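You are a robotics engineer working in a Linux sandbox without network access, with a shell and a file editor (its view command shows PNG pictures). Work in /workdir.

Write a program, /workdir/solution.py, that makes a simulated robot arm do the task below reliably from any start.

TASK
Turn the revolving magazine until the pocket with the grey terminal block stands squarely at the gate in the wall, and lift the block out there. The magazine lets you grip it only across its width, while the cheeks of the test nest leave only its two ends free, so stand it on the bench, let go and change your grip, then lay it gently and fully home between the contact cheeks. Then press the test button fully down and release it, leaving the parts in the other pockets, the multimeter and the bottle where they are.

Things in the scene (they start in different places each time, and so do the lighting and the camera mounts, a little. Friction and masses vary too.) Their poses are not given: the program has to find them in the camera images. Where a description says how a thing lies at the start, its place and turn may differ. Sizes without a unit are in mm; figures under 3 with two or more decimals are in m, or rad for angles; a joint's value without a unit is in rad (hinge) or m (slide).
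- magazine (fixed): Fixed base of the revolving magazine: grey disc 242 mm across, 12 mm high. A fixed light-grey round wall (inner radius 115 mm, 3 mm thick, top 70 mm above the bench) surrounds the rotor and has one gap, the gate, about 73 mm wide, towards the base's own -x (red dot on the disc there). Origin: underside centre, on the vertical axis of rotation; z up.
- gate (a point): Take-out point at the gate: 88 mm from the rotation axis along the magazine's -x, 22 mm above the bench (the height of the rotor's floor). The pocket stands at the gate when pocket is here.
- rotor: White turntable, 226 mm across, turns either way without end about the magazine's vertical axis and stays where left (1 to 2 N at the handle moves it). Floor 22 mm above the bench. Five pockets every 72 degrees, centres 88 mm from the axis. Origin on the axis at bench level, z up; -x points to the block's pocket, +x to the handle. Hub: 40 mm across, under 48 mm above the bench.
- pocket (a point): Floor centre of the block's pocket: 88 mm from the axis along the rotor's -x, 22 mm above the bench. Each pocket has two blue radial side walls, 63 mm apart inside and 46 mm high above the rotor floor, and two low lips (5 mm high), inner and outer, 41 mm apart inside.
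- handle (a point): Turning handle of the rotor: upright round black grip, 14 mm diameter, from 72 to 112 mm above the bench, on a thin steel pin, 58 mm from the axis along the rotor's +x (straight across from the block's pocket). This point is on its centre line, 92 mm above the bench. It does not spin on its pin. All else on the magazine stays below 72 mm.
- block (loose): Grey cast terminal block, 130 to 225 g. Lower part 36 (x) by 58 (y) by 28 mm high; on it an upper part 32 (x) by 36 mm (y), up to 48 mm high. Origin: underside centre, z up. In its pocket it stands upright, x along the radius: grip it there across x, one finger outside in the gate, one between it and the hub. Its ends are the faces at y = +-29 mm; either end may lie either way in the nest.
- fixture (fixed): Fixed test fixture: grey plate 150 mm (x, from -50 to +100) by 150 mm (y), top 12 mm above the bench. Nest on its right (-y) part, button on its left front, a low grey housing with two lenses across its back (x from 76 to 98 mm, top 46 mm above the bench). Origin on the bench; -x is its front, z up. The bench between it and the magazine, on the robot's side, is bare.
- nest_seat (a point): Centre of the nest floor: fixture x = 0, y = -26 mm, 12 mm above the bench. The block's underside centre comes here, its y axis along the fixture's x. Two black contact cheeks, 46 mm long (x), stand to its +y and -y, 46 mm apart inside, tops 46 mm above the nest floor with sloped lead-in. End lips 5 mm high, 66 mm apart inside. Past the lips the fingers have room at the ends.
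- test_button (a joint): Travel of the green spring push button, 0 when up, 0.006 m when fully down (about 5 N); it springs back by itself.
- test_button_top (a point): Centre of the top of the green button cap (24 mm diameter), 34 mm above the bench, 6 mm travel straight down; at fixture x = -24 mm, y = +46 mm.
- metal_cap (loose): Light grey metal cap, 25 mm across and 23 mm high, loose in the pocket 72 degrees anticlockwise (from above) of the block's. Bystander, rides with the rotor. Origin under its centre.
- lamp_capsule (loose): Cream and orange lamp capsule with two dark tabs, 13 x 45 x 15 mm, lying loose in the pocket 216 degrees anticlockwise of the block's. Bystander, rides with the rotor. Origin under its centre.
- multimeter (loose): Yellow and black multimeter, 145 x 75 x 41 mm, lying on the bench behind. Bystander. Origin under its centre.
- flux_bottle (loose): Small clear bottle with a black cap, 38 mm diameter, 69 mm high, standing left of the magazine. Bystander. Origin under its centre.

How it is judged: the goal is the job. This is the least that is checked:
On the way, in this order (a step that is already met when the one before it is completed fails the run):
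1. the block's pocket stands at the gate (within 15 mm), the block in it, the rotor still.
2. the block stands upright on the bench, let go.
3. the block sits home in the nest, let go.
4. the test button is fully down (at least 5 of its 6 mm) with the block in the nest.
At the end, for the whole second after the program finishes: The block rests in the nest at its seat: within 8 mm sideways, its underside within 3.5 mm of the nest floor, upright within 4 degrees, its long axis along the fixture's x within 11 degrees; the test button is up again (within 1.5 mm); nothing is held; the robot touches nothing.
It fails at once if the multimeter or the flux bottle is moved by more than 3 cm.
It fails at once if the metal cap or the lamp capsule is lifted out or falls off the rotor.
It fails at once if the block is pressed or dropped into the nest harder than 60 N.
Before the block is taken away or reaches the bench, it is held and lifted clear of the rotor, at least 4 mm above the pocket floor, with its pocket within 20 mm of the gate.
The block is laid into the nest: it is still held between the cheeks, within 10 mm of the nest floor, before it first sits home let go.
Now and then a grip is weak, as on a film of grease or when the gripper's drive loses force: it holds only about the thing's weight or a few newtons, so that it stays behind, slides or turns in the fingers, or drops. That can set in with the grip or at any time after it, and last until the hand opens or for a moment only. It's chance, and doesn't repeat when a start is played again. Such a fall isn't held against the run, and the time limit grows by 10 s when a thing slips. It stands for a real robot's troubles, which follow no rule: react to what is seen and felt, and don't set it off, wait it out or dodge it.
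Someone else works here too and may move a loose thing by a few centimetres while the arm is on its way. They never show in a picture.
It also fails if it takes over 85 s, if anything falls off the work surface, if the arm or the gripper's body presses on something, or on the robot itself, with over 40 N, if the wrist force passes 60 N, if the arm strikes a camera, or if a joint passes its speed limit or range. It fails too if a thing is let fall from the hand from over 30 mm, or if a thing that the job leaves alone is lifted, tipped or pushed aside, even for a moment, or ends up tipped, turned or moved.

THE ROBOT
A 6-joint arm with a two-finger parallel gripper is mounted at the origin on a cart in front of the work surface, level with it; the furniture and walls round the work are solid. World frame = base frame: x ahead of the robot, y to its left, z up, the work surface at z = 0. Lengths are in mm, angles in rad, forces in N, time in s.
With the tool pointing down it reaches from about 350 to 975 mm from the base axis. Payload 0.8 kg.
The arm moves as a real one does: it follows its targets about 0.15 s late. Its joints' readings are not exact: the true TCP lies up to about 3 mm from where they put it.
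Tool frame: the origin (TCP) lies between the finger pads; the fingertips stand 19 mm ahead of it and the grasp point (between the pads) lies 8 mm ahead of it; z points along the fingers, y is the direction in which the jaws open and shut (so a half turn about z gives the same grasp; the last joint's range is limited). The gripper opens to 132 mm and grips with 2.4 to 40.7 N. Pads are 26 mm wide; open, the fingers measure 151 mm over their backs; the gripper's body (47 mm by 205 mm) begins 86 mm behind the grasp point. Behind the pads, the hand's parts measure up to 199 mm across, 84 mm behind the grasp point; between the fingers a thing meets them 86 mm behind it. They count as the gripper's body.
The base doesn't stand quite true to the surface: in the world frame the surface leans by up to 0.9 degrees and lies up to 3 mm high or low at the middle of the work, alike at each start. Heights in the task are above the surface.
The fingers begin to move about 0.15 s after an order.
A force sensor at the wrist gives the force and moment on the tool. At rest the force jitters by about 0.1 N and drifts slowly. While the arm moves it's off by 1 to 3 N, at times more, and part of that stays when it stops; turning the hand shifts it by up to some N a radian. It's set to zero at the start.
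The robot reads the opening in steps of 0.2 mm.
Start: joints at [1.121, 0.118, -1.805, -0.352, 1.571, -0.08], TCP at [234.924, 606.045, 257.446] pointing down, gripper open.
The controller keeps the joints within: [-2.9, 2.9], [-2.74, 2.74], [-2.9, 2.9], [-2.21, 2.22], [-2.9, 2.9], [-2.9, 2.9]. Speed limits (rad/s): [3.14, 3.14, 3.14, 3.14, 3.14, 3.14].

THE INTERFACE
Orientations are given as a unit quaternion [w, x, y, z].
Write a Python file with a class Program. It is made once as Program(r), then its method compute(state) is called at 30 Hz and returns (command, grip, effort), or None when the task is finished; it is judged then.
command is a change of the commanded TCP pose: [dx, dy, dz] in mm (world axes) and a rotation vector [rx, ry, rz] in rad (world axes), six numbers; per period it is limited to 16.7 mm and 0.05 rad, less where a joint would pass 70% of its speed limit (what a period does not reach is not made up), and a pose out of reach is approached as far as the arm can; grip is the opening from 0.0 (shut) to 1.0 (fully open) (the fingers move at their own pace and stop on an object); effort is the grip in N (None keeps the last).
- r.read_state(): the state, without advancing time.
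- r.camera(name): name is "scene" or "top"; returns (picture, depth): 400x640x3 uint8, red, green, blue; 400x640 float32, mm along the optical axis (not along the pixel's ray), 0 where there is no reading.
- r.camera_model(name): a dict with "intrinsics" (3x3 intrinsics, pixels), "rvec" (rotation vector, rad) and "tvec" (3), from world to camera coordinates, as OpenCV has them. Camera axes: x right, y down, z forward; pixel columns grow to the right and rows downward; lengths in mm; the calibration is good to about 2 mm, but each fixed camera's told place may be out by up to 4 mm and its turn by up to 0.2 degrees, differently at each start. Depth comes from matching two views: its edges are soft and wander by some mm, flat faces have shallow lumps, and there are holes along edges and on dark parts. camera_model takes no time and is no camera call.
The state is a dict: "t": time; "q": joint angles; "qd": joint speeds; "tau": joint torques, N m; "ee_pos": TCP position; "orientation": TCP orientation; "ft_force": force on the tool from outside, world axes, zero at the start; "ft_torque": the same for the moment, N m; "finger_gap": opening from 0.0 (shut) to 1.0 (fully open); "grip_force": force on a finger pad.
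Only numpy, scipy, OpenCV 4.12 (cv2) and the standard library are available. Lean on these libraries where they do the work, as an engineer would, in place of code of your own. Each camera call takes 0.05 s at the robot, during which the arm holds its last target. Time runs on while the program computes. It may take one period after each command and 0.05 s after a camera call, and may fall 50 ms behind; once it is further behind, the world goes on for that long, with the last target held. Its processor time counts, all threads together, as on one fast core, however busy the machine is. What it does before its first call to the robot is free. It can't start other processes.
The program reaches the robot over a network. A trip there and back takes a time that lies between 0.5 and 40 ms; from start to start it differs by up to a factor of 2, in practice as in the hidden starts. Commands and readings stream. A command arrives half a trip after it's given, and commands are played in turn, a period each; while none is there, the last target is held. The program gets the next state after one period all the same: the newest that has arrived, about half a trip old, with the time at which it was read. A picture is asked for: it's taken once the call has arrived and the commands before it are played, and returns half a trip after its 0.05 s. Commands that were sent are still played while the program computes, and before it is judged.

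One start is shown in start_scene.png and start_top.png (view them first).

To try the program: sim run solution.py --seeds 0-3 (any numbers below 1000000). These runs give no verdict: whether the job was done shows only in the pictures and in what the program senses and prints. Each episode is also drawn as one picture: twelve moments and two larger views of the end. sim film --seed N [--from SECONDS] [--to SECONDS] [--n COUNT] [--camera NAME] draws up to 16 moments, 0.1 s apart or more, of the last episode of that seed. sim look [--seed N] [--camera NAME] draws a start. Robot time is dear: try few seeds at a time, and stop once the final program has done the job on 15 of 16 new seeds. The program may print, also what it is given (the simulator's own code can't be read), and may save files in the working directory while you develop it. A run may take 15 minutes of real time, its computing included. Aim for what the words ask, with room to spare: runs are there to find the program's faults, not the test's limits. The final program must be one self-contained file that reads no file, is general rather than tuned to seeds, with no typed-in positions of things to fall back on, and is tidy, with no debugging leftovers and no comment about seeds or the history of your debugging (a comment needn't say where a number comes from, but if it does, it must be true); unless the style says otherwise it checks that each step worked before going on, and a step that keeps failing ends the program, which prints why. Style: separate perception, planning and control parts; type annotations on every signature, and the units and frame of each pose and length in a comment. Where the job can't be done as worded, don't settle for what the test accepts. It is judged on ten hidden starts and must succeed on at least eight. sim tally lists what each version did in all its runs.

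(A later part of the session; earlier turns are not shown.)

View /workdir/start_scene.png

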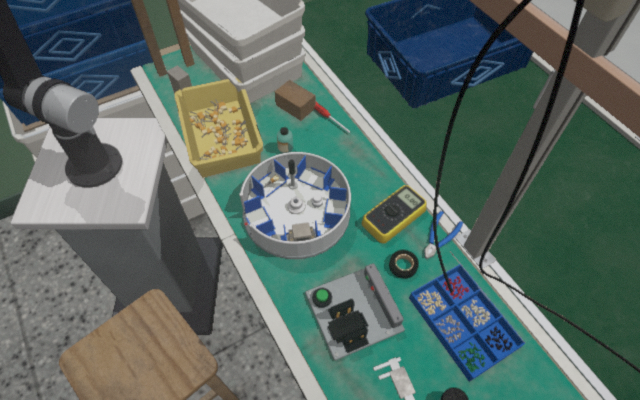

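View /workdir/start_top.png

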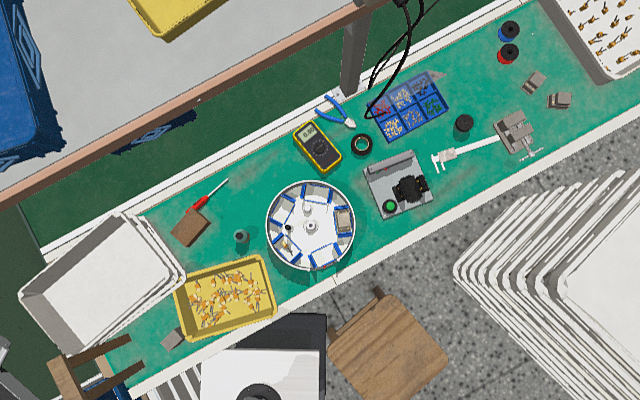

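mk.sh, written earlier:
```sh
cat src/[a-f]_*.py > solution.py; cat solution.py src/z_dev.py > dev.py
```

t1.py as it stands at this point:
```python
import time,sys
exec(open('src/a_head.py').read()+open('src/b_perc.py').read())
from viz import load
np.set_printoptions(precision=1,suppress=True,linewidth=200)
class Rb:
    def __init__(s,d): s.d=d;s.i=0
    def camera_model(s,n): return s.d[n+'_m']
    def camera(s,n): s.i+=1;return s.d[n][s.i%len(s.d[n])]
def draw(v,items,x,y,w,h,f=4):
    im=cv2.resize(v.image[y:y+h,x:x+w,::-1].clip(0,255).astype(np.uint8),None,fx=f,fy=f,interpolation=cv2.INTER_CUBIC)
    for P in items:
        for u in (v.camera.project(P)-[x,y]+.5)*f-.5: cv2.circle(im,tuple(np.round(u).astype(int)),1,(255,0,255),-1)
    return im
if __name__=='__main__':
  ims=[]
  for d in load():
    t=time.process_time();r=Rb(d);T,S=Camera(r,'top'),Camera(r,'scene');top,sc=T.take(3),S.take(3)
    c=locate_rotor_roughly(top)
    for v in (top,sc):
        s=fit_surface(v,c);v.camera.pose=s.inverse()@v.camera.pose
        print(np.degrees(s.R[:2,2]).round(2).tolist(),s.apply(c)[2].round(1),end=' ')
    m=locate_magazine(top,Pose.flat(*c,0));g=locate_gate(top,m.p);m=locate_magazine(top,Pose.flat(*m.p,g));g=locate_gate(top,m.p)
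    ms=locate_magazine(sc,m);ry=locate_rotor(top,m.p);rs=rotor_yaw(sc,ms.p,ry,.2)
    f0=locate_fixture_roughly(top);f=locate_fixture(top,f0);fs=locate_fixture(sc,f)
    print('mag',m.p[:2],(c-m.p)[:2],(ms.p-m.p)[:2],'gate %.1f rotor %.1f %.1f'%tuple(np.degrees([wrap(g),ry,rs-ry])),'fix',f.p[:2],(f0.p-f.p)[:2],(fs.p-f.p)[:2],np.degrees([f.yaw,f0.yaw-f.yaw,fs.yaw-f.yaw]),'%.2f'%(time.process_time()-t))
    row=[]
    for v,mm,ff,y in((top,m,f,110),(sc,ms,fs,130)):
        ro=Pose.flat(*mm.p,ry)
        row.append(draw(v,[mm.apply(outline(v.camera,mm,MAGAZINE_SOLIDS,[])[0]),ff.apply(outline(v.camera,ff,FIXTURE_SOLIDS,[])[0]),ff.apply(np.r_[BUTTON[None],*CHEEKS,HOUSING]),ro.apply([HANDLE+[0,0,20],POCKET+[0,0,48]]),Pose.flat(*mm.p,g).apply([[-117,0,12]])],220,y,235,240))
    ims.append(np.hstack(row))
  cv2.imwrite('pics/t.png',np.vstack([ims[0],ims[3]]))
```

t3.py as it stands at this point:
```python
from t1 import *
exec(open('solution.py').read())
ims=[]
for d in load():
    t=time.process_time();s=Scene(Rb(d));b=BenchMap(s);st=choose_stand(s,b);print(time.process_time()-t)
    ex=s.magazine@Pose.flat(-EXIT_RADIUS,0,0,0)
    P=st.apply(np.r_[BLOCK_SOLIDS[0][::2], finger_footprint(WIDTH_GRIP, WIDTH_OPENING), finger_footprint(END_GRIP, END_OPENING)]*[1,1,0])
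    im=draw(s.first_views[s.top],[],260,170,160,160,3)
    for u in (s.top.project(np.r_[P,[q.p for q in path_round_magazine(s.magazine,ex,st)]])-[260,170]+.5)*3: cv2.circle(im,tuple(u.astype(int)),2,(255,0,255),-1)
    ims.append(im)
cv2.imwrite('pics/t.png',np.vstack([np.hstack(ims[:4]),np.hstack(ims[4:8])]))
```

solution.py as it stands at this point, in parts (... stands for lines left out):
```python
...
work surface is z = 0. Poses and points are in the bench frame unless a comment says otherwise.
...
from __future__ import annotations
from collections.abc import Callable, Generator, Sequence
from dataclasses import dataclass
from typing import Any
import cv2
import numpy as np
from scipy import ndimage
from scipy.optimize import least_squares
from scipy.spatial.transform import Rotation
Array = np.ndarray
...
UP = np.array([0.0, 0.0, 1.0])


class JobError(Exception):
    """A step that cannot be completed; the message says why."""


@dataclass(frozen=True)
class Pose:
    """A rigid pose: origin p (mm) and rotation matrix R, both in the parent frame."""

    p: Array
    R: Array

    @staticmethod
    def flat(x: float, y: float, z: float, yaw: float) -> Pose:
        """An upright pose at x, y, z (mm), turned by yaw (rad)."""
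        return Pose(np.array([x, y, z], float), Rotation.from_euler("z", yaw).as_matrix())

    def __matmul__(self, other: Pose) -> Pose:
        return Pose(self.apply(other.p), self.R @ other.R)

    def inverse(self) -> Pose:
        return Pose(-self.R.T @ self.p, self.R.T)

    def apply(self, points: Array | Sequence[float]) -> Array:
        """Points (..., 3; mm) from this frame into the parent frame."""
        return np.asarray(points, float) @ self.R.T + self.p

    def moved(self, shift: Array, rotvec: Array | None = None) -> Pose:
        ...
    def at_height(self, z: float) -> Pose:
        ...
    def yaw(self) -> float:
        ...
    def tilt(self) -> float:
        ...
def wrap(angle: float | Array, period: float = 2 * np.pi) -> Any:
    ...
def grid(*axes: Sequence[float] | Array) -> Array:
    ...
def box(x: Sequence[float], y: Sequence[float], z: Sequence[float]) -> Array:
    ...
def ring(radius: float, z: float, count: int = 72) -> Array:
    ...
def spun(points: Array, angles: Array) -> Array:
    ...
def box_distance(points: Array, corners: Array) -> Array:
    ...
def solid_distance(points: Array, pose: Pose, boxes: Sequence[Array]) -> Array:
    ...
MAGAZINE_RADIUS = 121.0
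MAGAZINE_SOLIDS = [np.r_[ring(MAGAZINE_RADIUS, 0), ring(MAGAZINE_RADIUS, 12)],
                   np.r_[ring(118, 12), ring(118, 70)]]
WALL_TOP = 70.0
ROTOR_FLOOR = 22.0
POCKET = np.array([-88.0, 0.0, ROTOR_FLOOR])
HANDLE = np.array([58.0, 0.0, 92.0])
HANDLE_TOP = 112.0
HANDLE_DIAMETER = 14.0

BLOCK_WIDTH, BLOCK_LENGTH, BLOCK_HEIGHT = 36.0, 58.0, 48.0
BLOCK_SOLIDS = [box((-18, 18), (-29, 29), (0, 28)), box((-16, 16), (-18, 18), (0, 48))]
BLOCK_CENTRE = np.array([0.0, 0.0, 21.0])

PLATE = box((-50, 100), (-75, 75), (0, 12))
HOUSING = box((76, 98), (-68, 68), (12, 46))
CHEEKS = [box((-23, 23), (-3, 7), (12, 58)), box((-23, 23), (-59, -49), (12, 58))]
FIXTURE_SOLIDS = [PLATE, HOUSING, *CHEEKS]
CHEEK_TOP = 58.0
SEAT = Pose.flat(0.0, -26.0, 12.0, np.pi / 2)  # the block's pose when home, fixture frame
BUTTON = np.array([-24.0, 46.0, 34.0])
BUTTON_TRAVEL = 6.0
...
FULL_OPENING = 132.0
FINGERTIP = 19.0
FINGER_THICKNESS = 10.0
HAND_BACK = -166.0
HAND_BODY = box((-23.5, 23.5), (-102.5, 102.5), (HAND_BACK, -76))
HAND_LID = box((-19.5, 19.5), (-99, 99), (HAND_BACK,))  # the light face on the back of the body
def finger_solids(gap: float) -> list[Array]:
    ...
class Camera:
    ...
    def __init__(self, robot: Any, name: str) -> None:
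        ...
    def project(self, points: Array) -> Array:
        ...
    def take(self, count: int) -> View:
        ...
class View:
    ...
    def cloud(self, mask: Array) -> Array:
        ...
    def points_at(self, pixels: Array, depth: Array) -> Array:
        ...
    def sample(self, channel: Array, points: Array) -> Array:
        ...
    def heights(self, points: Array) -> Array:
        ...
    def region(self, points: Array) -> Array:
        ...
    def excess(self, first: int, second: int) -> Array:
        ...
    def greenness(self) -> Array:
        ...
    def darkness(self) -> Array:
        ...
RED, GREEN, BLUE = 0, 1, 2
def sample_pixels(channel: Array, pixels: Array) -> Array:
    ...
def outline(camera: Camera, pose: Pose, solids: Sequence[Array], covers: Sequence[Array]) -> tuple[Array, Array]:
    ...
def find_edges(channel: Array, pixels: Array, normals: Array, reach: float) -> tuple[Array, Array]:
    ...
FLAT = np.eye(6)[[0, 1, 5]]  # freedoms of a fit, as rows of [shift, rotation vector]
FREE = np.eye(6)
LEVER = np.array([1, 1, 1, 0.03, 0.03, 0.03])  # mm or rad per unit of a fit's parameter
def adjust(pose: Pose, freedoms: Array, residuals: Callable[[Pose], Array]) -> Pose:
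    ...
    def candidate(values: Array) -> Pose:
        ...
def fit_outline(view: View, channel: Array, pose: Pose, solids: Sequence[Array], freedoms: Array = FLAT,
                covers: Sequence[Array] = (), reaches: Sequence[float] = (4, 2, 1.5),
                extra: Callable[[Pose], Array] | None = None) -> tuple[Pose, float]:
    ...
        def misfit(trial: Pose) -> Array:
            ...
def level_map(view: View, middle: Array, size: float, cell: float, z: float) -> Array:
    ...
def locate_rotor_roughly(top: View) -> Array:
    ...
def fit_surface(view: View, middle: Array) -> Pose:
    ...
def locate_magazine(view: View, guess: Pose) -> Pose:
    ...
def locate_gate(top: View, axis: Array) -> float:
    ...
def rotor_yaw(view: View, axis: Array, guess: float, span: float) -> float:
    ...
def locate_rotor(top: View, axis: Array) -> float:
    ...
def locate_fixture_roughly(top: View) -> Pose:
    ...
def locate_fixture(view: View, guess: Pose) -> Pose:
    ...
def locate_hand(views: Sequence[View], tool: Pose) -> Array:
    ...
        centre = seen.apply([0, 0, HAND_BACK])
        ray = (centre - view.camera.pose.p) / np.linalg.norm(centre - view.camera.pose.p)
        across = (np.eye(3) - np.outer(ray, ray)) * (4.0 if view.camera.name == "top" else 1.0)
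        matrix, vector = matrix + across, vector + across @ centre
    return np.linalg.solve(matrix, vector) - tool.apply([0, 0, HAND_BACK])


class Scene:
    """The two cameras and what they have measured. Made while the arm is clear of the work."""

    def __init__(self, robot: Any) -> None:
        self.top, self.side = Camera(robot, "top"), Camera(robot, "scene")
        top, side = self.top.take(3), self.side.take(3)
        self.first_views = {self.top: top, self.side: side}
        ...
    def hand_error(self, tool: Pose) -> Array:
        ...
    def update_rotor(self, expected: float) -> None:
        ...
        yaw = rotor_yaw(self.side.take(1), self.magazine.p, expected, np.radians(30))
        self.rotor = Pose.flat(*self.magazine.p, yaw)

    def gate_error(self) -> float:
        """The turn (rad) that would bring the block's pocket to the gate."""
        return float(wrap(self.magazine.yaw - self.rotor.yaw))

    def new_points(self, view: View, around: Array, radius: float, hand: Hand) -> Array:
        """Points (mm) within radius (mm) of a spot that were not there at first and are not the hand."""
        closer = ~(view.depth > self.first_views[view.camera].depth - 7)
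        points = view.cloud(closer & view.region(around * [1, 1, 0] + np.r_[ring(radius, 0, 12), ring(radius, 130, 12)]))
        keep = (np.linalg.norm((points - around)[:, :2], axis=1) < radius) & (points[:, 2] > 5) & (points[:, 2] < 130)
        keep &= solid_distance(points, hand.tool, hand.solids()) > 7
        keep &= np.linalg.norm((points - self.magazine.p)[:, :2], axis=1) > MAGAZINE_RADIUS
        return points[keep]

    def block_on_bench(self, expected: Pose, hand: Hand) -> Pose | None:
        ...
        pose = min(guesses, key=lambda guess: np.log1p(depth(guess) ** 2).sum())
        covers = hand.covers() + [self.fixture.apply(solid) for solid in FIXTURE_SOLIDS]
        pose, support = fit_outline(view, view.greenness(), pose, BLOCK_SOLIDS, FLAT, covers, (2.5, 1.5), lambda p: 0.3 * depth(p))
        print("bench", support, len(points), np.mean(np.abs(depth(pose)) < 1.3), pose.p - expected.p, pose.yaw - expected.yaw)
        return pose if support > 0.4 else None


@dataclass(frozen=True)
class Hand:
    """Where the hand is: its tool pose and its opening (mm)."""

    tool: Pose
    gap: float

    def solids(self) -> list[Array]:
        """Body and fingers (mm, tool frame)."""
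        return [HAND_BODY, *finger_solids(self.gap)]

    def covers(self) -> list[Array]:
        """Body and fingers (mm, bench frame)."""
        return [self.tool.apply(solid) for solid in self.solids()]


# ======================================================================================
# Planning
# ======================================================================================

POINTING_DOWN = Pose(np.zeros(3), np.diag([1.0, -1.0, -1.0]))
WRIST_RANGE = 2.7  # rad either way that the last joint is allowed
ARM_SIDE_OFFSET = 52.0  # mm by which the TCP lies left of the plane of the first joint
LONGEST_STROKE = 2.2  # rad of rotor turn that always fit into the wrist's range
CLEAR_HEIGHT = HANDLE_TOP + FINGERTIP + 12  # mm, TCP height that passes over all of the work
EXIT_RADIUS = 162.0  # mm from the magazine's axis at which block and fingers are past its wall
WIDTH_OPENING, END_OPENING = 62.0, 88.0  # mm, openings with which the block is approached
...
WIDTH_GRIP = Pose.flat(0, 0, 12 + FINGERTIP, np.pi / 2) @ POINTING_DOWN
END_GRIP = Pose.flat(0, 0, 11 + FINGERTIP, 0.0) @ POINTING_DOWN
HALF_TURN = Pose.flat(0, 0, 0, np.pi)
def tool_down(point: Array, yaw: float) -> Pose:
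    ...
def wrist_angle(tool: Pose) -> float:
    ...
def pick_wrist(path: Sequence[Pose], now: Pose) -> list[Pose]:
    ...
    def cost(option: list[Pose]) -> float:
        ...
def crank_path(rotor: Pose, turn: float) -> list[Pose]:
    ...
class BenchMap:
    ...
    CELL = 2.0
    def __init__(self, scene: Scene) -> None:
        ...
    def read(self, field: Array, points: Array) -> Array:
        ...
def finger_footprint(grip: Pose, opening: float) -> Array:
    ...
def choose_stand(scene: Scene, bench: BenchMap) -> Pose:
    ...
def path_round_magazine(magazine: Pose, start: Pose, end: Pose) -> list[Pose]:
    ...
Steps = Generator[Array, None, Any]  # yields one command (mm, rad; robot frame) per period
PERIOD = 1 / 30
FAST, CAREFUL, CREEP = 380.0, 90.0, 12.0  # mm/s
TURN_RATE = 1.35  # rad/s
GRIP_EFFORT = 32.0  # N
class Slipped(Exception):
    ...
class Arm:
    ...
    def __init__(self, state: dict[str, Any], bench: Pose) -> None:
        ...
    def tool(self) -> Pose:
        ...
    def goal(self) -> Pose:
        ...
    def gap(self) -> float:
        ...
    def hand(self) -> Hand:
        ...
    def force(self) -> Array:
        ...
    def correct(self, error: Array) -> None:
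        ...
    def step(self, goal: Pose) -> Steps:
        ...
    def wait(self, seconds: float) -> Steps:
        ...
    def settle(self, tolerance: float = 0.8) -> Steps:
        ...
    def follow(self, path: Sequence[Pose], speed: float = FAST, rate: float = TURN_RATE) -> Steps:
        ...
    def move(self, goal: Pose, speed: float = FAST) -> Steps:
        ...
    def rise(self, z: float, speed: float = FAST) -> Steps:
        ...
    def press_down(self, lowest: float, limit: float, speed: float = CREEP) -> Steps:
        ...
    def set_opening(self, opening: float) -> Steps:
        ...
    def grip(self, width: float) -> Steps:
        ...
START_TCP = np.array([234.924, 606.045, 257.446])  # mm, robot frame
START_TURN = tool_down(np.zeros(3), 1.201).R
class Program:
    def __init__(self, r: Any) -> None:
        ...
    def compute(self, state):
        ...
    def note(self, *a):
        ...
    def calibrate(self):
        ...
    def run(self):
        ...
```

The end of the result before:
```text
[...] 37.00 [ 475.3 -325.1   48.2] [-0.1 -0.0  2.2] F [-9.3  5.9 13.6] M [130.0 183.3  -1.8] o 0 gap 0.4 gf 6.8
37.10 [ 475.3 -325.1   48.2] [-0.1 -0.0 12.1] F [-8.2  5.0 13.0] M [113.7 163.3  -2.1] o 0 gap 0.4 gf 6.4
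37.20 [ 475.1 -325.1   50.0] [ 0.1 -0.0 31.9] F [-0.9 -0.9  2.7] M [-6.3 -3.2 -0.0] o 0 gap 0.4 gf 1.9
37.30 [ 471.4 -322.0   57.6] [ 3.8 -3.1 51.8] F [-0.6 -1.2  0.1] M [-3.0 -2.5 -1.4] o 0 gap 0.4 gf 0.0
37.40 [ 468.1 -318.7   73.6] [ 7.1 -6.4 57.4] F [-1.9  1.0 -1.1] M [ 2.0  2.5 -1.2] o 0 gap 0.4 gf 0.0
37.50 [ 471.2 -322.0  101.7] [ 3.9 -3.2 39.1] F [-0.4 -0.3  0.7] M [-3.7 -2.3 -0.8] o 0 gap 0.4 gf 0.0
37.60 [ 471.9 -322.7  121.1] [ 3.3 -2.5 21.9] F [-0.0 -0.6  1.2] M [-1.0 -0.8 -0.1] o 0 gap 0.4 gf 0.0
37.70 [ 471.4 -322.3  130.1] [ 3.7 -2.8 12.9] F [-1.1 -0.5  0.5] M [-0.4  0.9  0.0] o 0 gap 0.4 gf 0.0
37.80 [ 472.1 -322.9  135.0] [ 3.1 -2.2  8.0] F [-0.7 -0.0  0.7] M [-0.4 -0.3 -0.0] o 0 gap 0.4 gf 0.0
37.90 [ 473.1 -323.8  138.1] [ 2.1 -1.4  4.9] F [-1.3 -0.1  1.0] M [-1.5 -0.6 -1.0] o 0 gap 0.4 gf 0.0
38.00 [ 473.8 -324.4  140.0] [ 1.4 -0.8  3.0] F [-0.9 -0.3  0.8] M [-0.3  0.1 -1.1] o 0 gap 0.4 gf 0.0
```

```bash
cd /workdir; python3 - <<'E'
s=open('src/c_scene.py').read()
head=s[:s.index('    def new_points')]
hand='''
@dataclass(frozen=True)
class Hand:
    """Where the hand is: its tool pose and its opening (mm)."""

    tool: Pose
    gap: float

    def solids(self) -> list[Array]:
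        """Body and fingers (mm, tool frame)."""
        return [HAND_BODY, *finger_solids(self.gap)]

    def covers(self) -> list[Array]:
        """Body and fingers (mm, bench frame)."""
        return [self.tool.apply(solid) for solid in self.solids()]

'''
fit='''
def thinned(points: Array, count: int) -> Array:
    """At most count of the points, evenly picked."""
    return points[::len(points) // count + 1]


def block_misfit(views: Sequence[View], points: Array, pose: Pose) -> float:
    """How badly a block at pose explains the points (mm) and keeps out of space seen empty; 0 is ideal."""
    body = pose.apply(BLOCK_FILLING)
    in_the_open = [np.mean(view.heights(body) < body[:, 2] - 6) for view in views]
    return float(np.mean(np.abs(solid_distance(points, pose, BLOCK_SOLIDS)).clip(0, 8) / 8) + np.mean(in_the_open))


def fit_block(views: Sequence[View], points: Array, guesses: Sequence[Pose], freedoms: Array) -> tuple[Pose, float]:
    """The best of the block poses fitted to the points (mm) from each guess, and its misfit."""
    few = thinned(points, 300)
    fits = [adjust(guess, freedoms, lambda pose: solid_distance(few, pose, BLOCK_SOLIDS) / 3.0) for guess in guesses]
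    misfits = [block_misfit(views, points, pose) for pose in fits]
    return fits[int(np.argmin(misfits))], min(misfits)


def resting_poses(points: Array) -> list[Pose]:
    """Guesses for a block among the points (mm): on each kind of face, at several yaws."""
    middle, top = np.median(points, 0), np.percentile(points[:, 2], 90)
    guesses = []
    for rotvec, above_centre, yaws in (((0, 0, 0), 27, 3), ((np.pi, 0, 0), 21, 3),
                                       ((0, np.pi / 2, 0), 18, 6), ((np.pi / 2, 0, 0), 29, 6)):
        lying = Pose(np.zeros(3), Rotation.from_rotvec(rotvec).as_matrix()) @ Pose(-BLOCK_CENTRE, np.eye(3))
        guesses += [Pose.flat(middle[0], middle[1], top - above_centre, i * np.pi / 3) @ lying for i in range(yaws)]
    return guesses


def clusters(points: Array, least: int) -> list[Array]:
    """The groups of at least so many points (mm) that hang together seen from above."""
    if len(points) < least:
        return []
    cells = ((points[:, :2] - points[:, :2].min(0)) / 5.0).astype(int)
    counts = np.zeros(cells.max(0) + 1)
    np.add.at(counts, tuple(cells.T), 1)
    labels = ndimage.label(ndimage.binary_dilation(counts > 1))[0][tuple(cells.T)]
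    return [points[labels == label] for label in range(1, labels.max() + 1) if np.sum(labels == label) >= least]

'''
tail='''    def loose_points(self, view: View, around: Array, radius: float, hand: Hand) -> Array:
        """Points (mm) within radius (mm) of a spot that may be the block: new since the start, or at the gate."""
        nearby = view.region(around * [1, 1, 0] + np.r_[ring(radius, 0, 12), ring(radius, 125, 12)])
        smooth = np.hypot(*np.gradient(view.depth)) < 7
        nearby &= smooth & (view.excess(BLUE, RED) < 35)
        points = view.cloud(nearby)
        new = ~(view.depth > self.first_views[view.camera].depth - 7)[nearby & np.isfinite(view.depth)]
        x, y, z = self.rotor.inverse().apply(points).T
        at_gate = (x < -60) & (np.abs(y) < 28) & (z > ROTOR_FLOOR + 9)
        keep = np.where(np.hypot(x, y) < MAGAZINE_RADIUS + 3, at_gate, new & (z > 6)) & (z < 125)
        keep &= np.linalg.norm((points - around)[:, :2], axis=1) < radius
        return points[keep & (solid_distance(points, hand.tool, hand.solids()) > 7)]

    def standing_block(self, expected: Pose, hand: Hand) -> Pose | None:
        """The block upright on the bench within some centimetres of expected, by the side camera; or None."""
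        view = self.side.take(3)
        groups = clusters(self.loose_points(view, expected.p, 100.0, hand), 120)
        if not groups:
            return None
        points = max(groups, key=lambda group: np.sum(np.abs(group[:, 2] - BLOCK_HEIGHT) < 4))
        middle = np.median(points[points[:, 2] > np.median(points[:, 2])], 0)
        guesses = [Pose.flat(middle[0], middle[1], 0, expected.yaw + turn) for turn in (0, -1, 1)]
        pose, misfit = fit_block([view], points, guesses, FLAT)
        covers = hand.covers() + [self.fixture.apply(solid) for solid in FIXTURE_SOLIDS]
        pose, support = fit_outline(view, view.greenness(), pose, BLOCK_SOLIDS, FLAT, covers, (2.5, 1.5),
                                    lambda trial: solid_distance(thinned(points, 200), trial, BLOCK_SOLIDS) / 10.0)
        print("  standing", len(points), round(misfit, 2), round(support, 2), pose.p - expected.p, round(wrap(pose.yaw - expected.yaw, np.pi), 3))  # DEV
        return pose if misfit < POOR_FIT and support > 0.3 else None

    def block_near(self, expected: Pose, hand: Hand) -> Pose | None:
        """The block in any attitude close to expected, by the side camera; or None."""
        view = self.side.take(4)
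        points = self.loose_points(view, expected.p, 50.0, hand)
        if len(points) < 80:
            return None
        pose, misfit = fit_block([view], points, [expected], FREE)
        o = expected.inverse() @ pose; print("  near", len(points), round(misfit, 2), o.apply(BLOCK_CENTRE) - BLOCK_CENTRE, np.degrees(Rotation.from_matrix(o.R).as_rotvec()))  # DEV
        return pose if misfit < POOR_FIT else None

    def search_block(self, last_seen: Array, hand: Hand) -> Pose | None:
        """The block in any attitude, by both cameras, preferring what is near last_seen (mm); or None."""
        views = [self.top.take(3), self.side.take(3)]
        points = np.concatenate([self.loose_points(view, last_seen, 220.0, hand) for view in views])
        groups = sorted(clusters(points, 120), key=lambda group: np.linalg.norm(group.mean(0) - last_seen))
        for group in groups[:3]:
            pose, misfit = fit_block(views, group, resting_poses(group), FREE)
            print("  search", len(group), round(misfit, 2), pose.p, round(np.degrees(pose.tilt), 1), round(np.degrees(pose.yaw), 1))  # DEV
            if misfit < POOR_FIT:
                return pose
        return None

'''
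i=head.index('class Scene')
open('src/c_scene.py','w').write(hand+head[:i].rstrip('\n')+'\n\n\nPOOR_FIT = 0.4  # misfit from which on a fitted block is not believed\n\n'+fit+'\n'+head[i:]+tail)
s=open('src/a_head.py').read()
s=s.replace("BLOCK_CENTRE = np.array([0.0, 0.0, 21.0])\n","BLOCK_CENTRE = np.array([0.0, 0.0, 21.0])\nBLOCK_FILLING = np.r_[grid((-14, 0, 14), np.linspace(-25, 25, 5), (4, 14, 24)),\n                      grid((-12, 0, 12), (-14, 0, 14), (34, 44))]  # points just inside it\n")
open('src/a_head.py','w').write(s)
E
sh mk.sh; cat > t4.py <<'E'
from t1 import *
import pickle,glob
exec(open('solution.py').read())
np.set_printoptions(precision=1,suppress=True,linewidth=200)
class Replay:
    def __init__(s,tag):
        s.log,s.m=pickle.load(open(f'data/r{tag}.pkl','rb'));s.pics=sum([pickle.load(open(f,'rb')) for f in sorted(glob.glob(f'data/p{tag}_*'))],[]);s.t=None;s.k=0
    def camera_model(s,n): return s.m[n]
    def times(s): return sorted({p[3]['t'] for p in s.pics if p[3]})
    def camera(s,n):
        c=[p for p in s.pics if p[0]==n and (p[3]['t'] if p[3] else None)==s.t];s.k+=1;p=c[s.k%len(c)];return p[1],p[2].astype(np.float32)/8
    def hand(s):
        l=[l for l in s.log if l[0]['t']==s.t][0];st=l[0]
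        return Hand(Pose(*l[4]).inverse()@Pose(st['ee_pos'],Rotation.from_quat(np.roll(st['orientation'],-1)).as_matrix()),st['finger_gap']*132)
def show(v,pose,f=6,w=80):
    u=v.camera.project(pose.apply(BLOCK_CENTRE)).astype(int)-w//2
    return draw(v,[pose.apply(outline(v.camera,pose,BLOCK_SOLIDS,[])[0])],u[0],u[1],w,w,f)
if __name__=='__main__':
  rows=[]
  for tag in ('136.986','145.521','145.942'):
    r=Replay(tag);s=Scene(r);T=r.times();print(T);st=choose_stand(s,BenchMap(s));row=[]
    s.rotor=s.magazine
    r.t=T[4];t=time.process_time();b=s.standing_block(st,r.hand());print(time.process_time()-t);row.append(show(s.side.take(3),b))
    for i in (5,6,7):
        r.t=T[i];h=r.hand();b=s.block_near(h.tool@END_GRIP.inverse(),h)
        if i==5: row.append(show(s.side.take(3),b))
    for i in (8,9):
        r.t=T[i];b=s.block_near(s.seat,r.hand())
    row.append(show(s.side.take(3),b))
    t=time.process_time();b=s.search_block(s.seat.p,r.hand());print(time.process_time()-t,s.seat.p,np.degrees(s.seat.yaw));row.append(show(s.top.take(3),b))
    rows.append(np.hstack(row))
  cv2.imwrite('pics/t.png',np.vstack(rows))
E
python3 t4.py
```

View /workdir/pics/t.png

```text
[4.1, 9.6333, 12.8333, 19.2, 23.3, 27.0667, 28.9667, 31.7333, 34.1, 38.2667]
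stand [ 430.8 -220.9    0. ] 87.79227286312327 27.23073474277695 [47.7]
  standing 475 0.28 0.72 [ 3.5 -1.9  0. ] 0.014
0.043366909999999814
  near 423 0.14 [-1.9  0.2 -2.8] [ 1.7 -1.6 -1.8]
  near 320 0.14 [-1.6  0.9 -1.7] [-1.1  2.4  3.2]
  near 236 0.16 [-2.6  1.2 -0. ] [-1.9 14.2  7.4]
  near 557 0.19 [-1.9 -3.9 -2.2] [-2.2  2.2  1.5]
  near 543 0.19 [-2.1 -4.  -2.3] [-1.5  2.1  3.8]
  search 640 0.23 [ 538.7 -382.    12.2] 22.9 37.3
0.2551228339999998 [ 537.6 -368.2   12. ] 126.98806233590918
[4.05, 10.5167, 13.7167, 20.2833, 24.45, 28.2833, 30.2083, 33.0083, 35.775, 40.1083]
stand [ 411.1 -188.8    0. ] 106.90135371646399 32.66112300393662 [53.5]
  standing 422 0.37 0.8 [ 1.5 -3.5  0. ] -0.004
0.04559198600000025
  near 432 0.12 [-2.   1.  -1.7] [-1.   3.2 -0.1]
  near 390 0.13 [-1.4 -0.6 -2.5] [-2.9  5.4 -1.4]
  near 265 0.18 [ 5.   1.3 -3.6] [  2.3 -16.5  -2.5]
  near 509 0.24 [-2.  -2.5 -1.5] [-1.5  4.4 -2.6]
  near 492 0.25 [-3.5 -3.5 -1.5] [-3.   7.4 -6.1]
  search 630 0.22 [ 504.2 -352.9   10.7] 13.0 18.8
0.23766710499999988 [ 507.9 -346.3   12. ] 110.42435031077451
[3.9583, 9.45, 12.65, 19.0167, 23.2167, 26.975, 29.2333, 32.0583, 34.8167, 39.2417]
stand [ 512.2 -226.3    0. ] 104.1963898495815 30.97000336297795 [119.5]
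  standing 461 0.36 0.71 [ 0.9 -3.5  0. ] -0.012
0.046700334000000066
  near 448 0.12 [-2.2 -0.9 -2. ] [-5.4 -1.2 -0.7]
  near 343 0.12 [-1.2 -2.1 -2.5] [-4.7  3.8  0.3]
  near 273 0.21 [ 3.4  0.4 -3.7] [ -0.1 -13.1   2.1]
  near 587 0.19 [-1.9 -2.  -2.5] [-0.1  6.9  2.7]
  near 615 0.17 [-1.7 -2.  -2.2] [0.2 4.2 2.6]
  search 630 0.17 [ 566.2 -401.     9.6] 3.4 109.9
0.2460719290000002 [ 563.3 -398.9   12. ] 108.72368238693197
```

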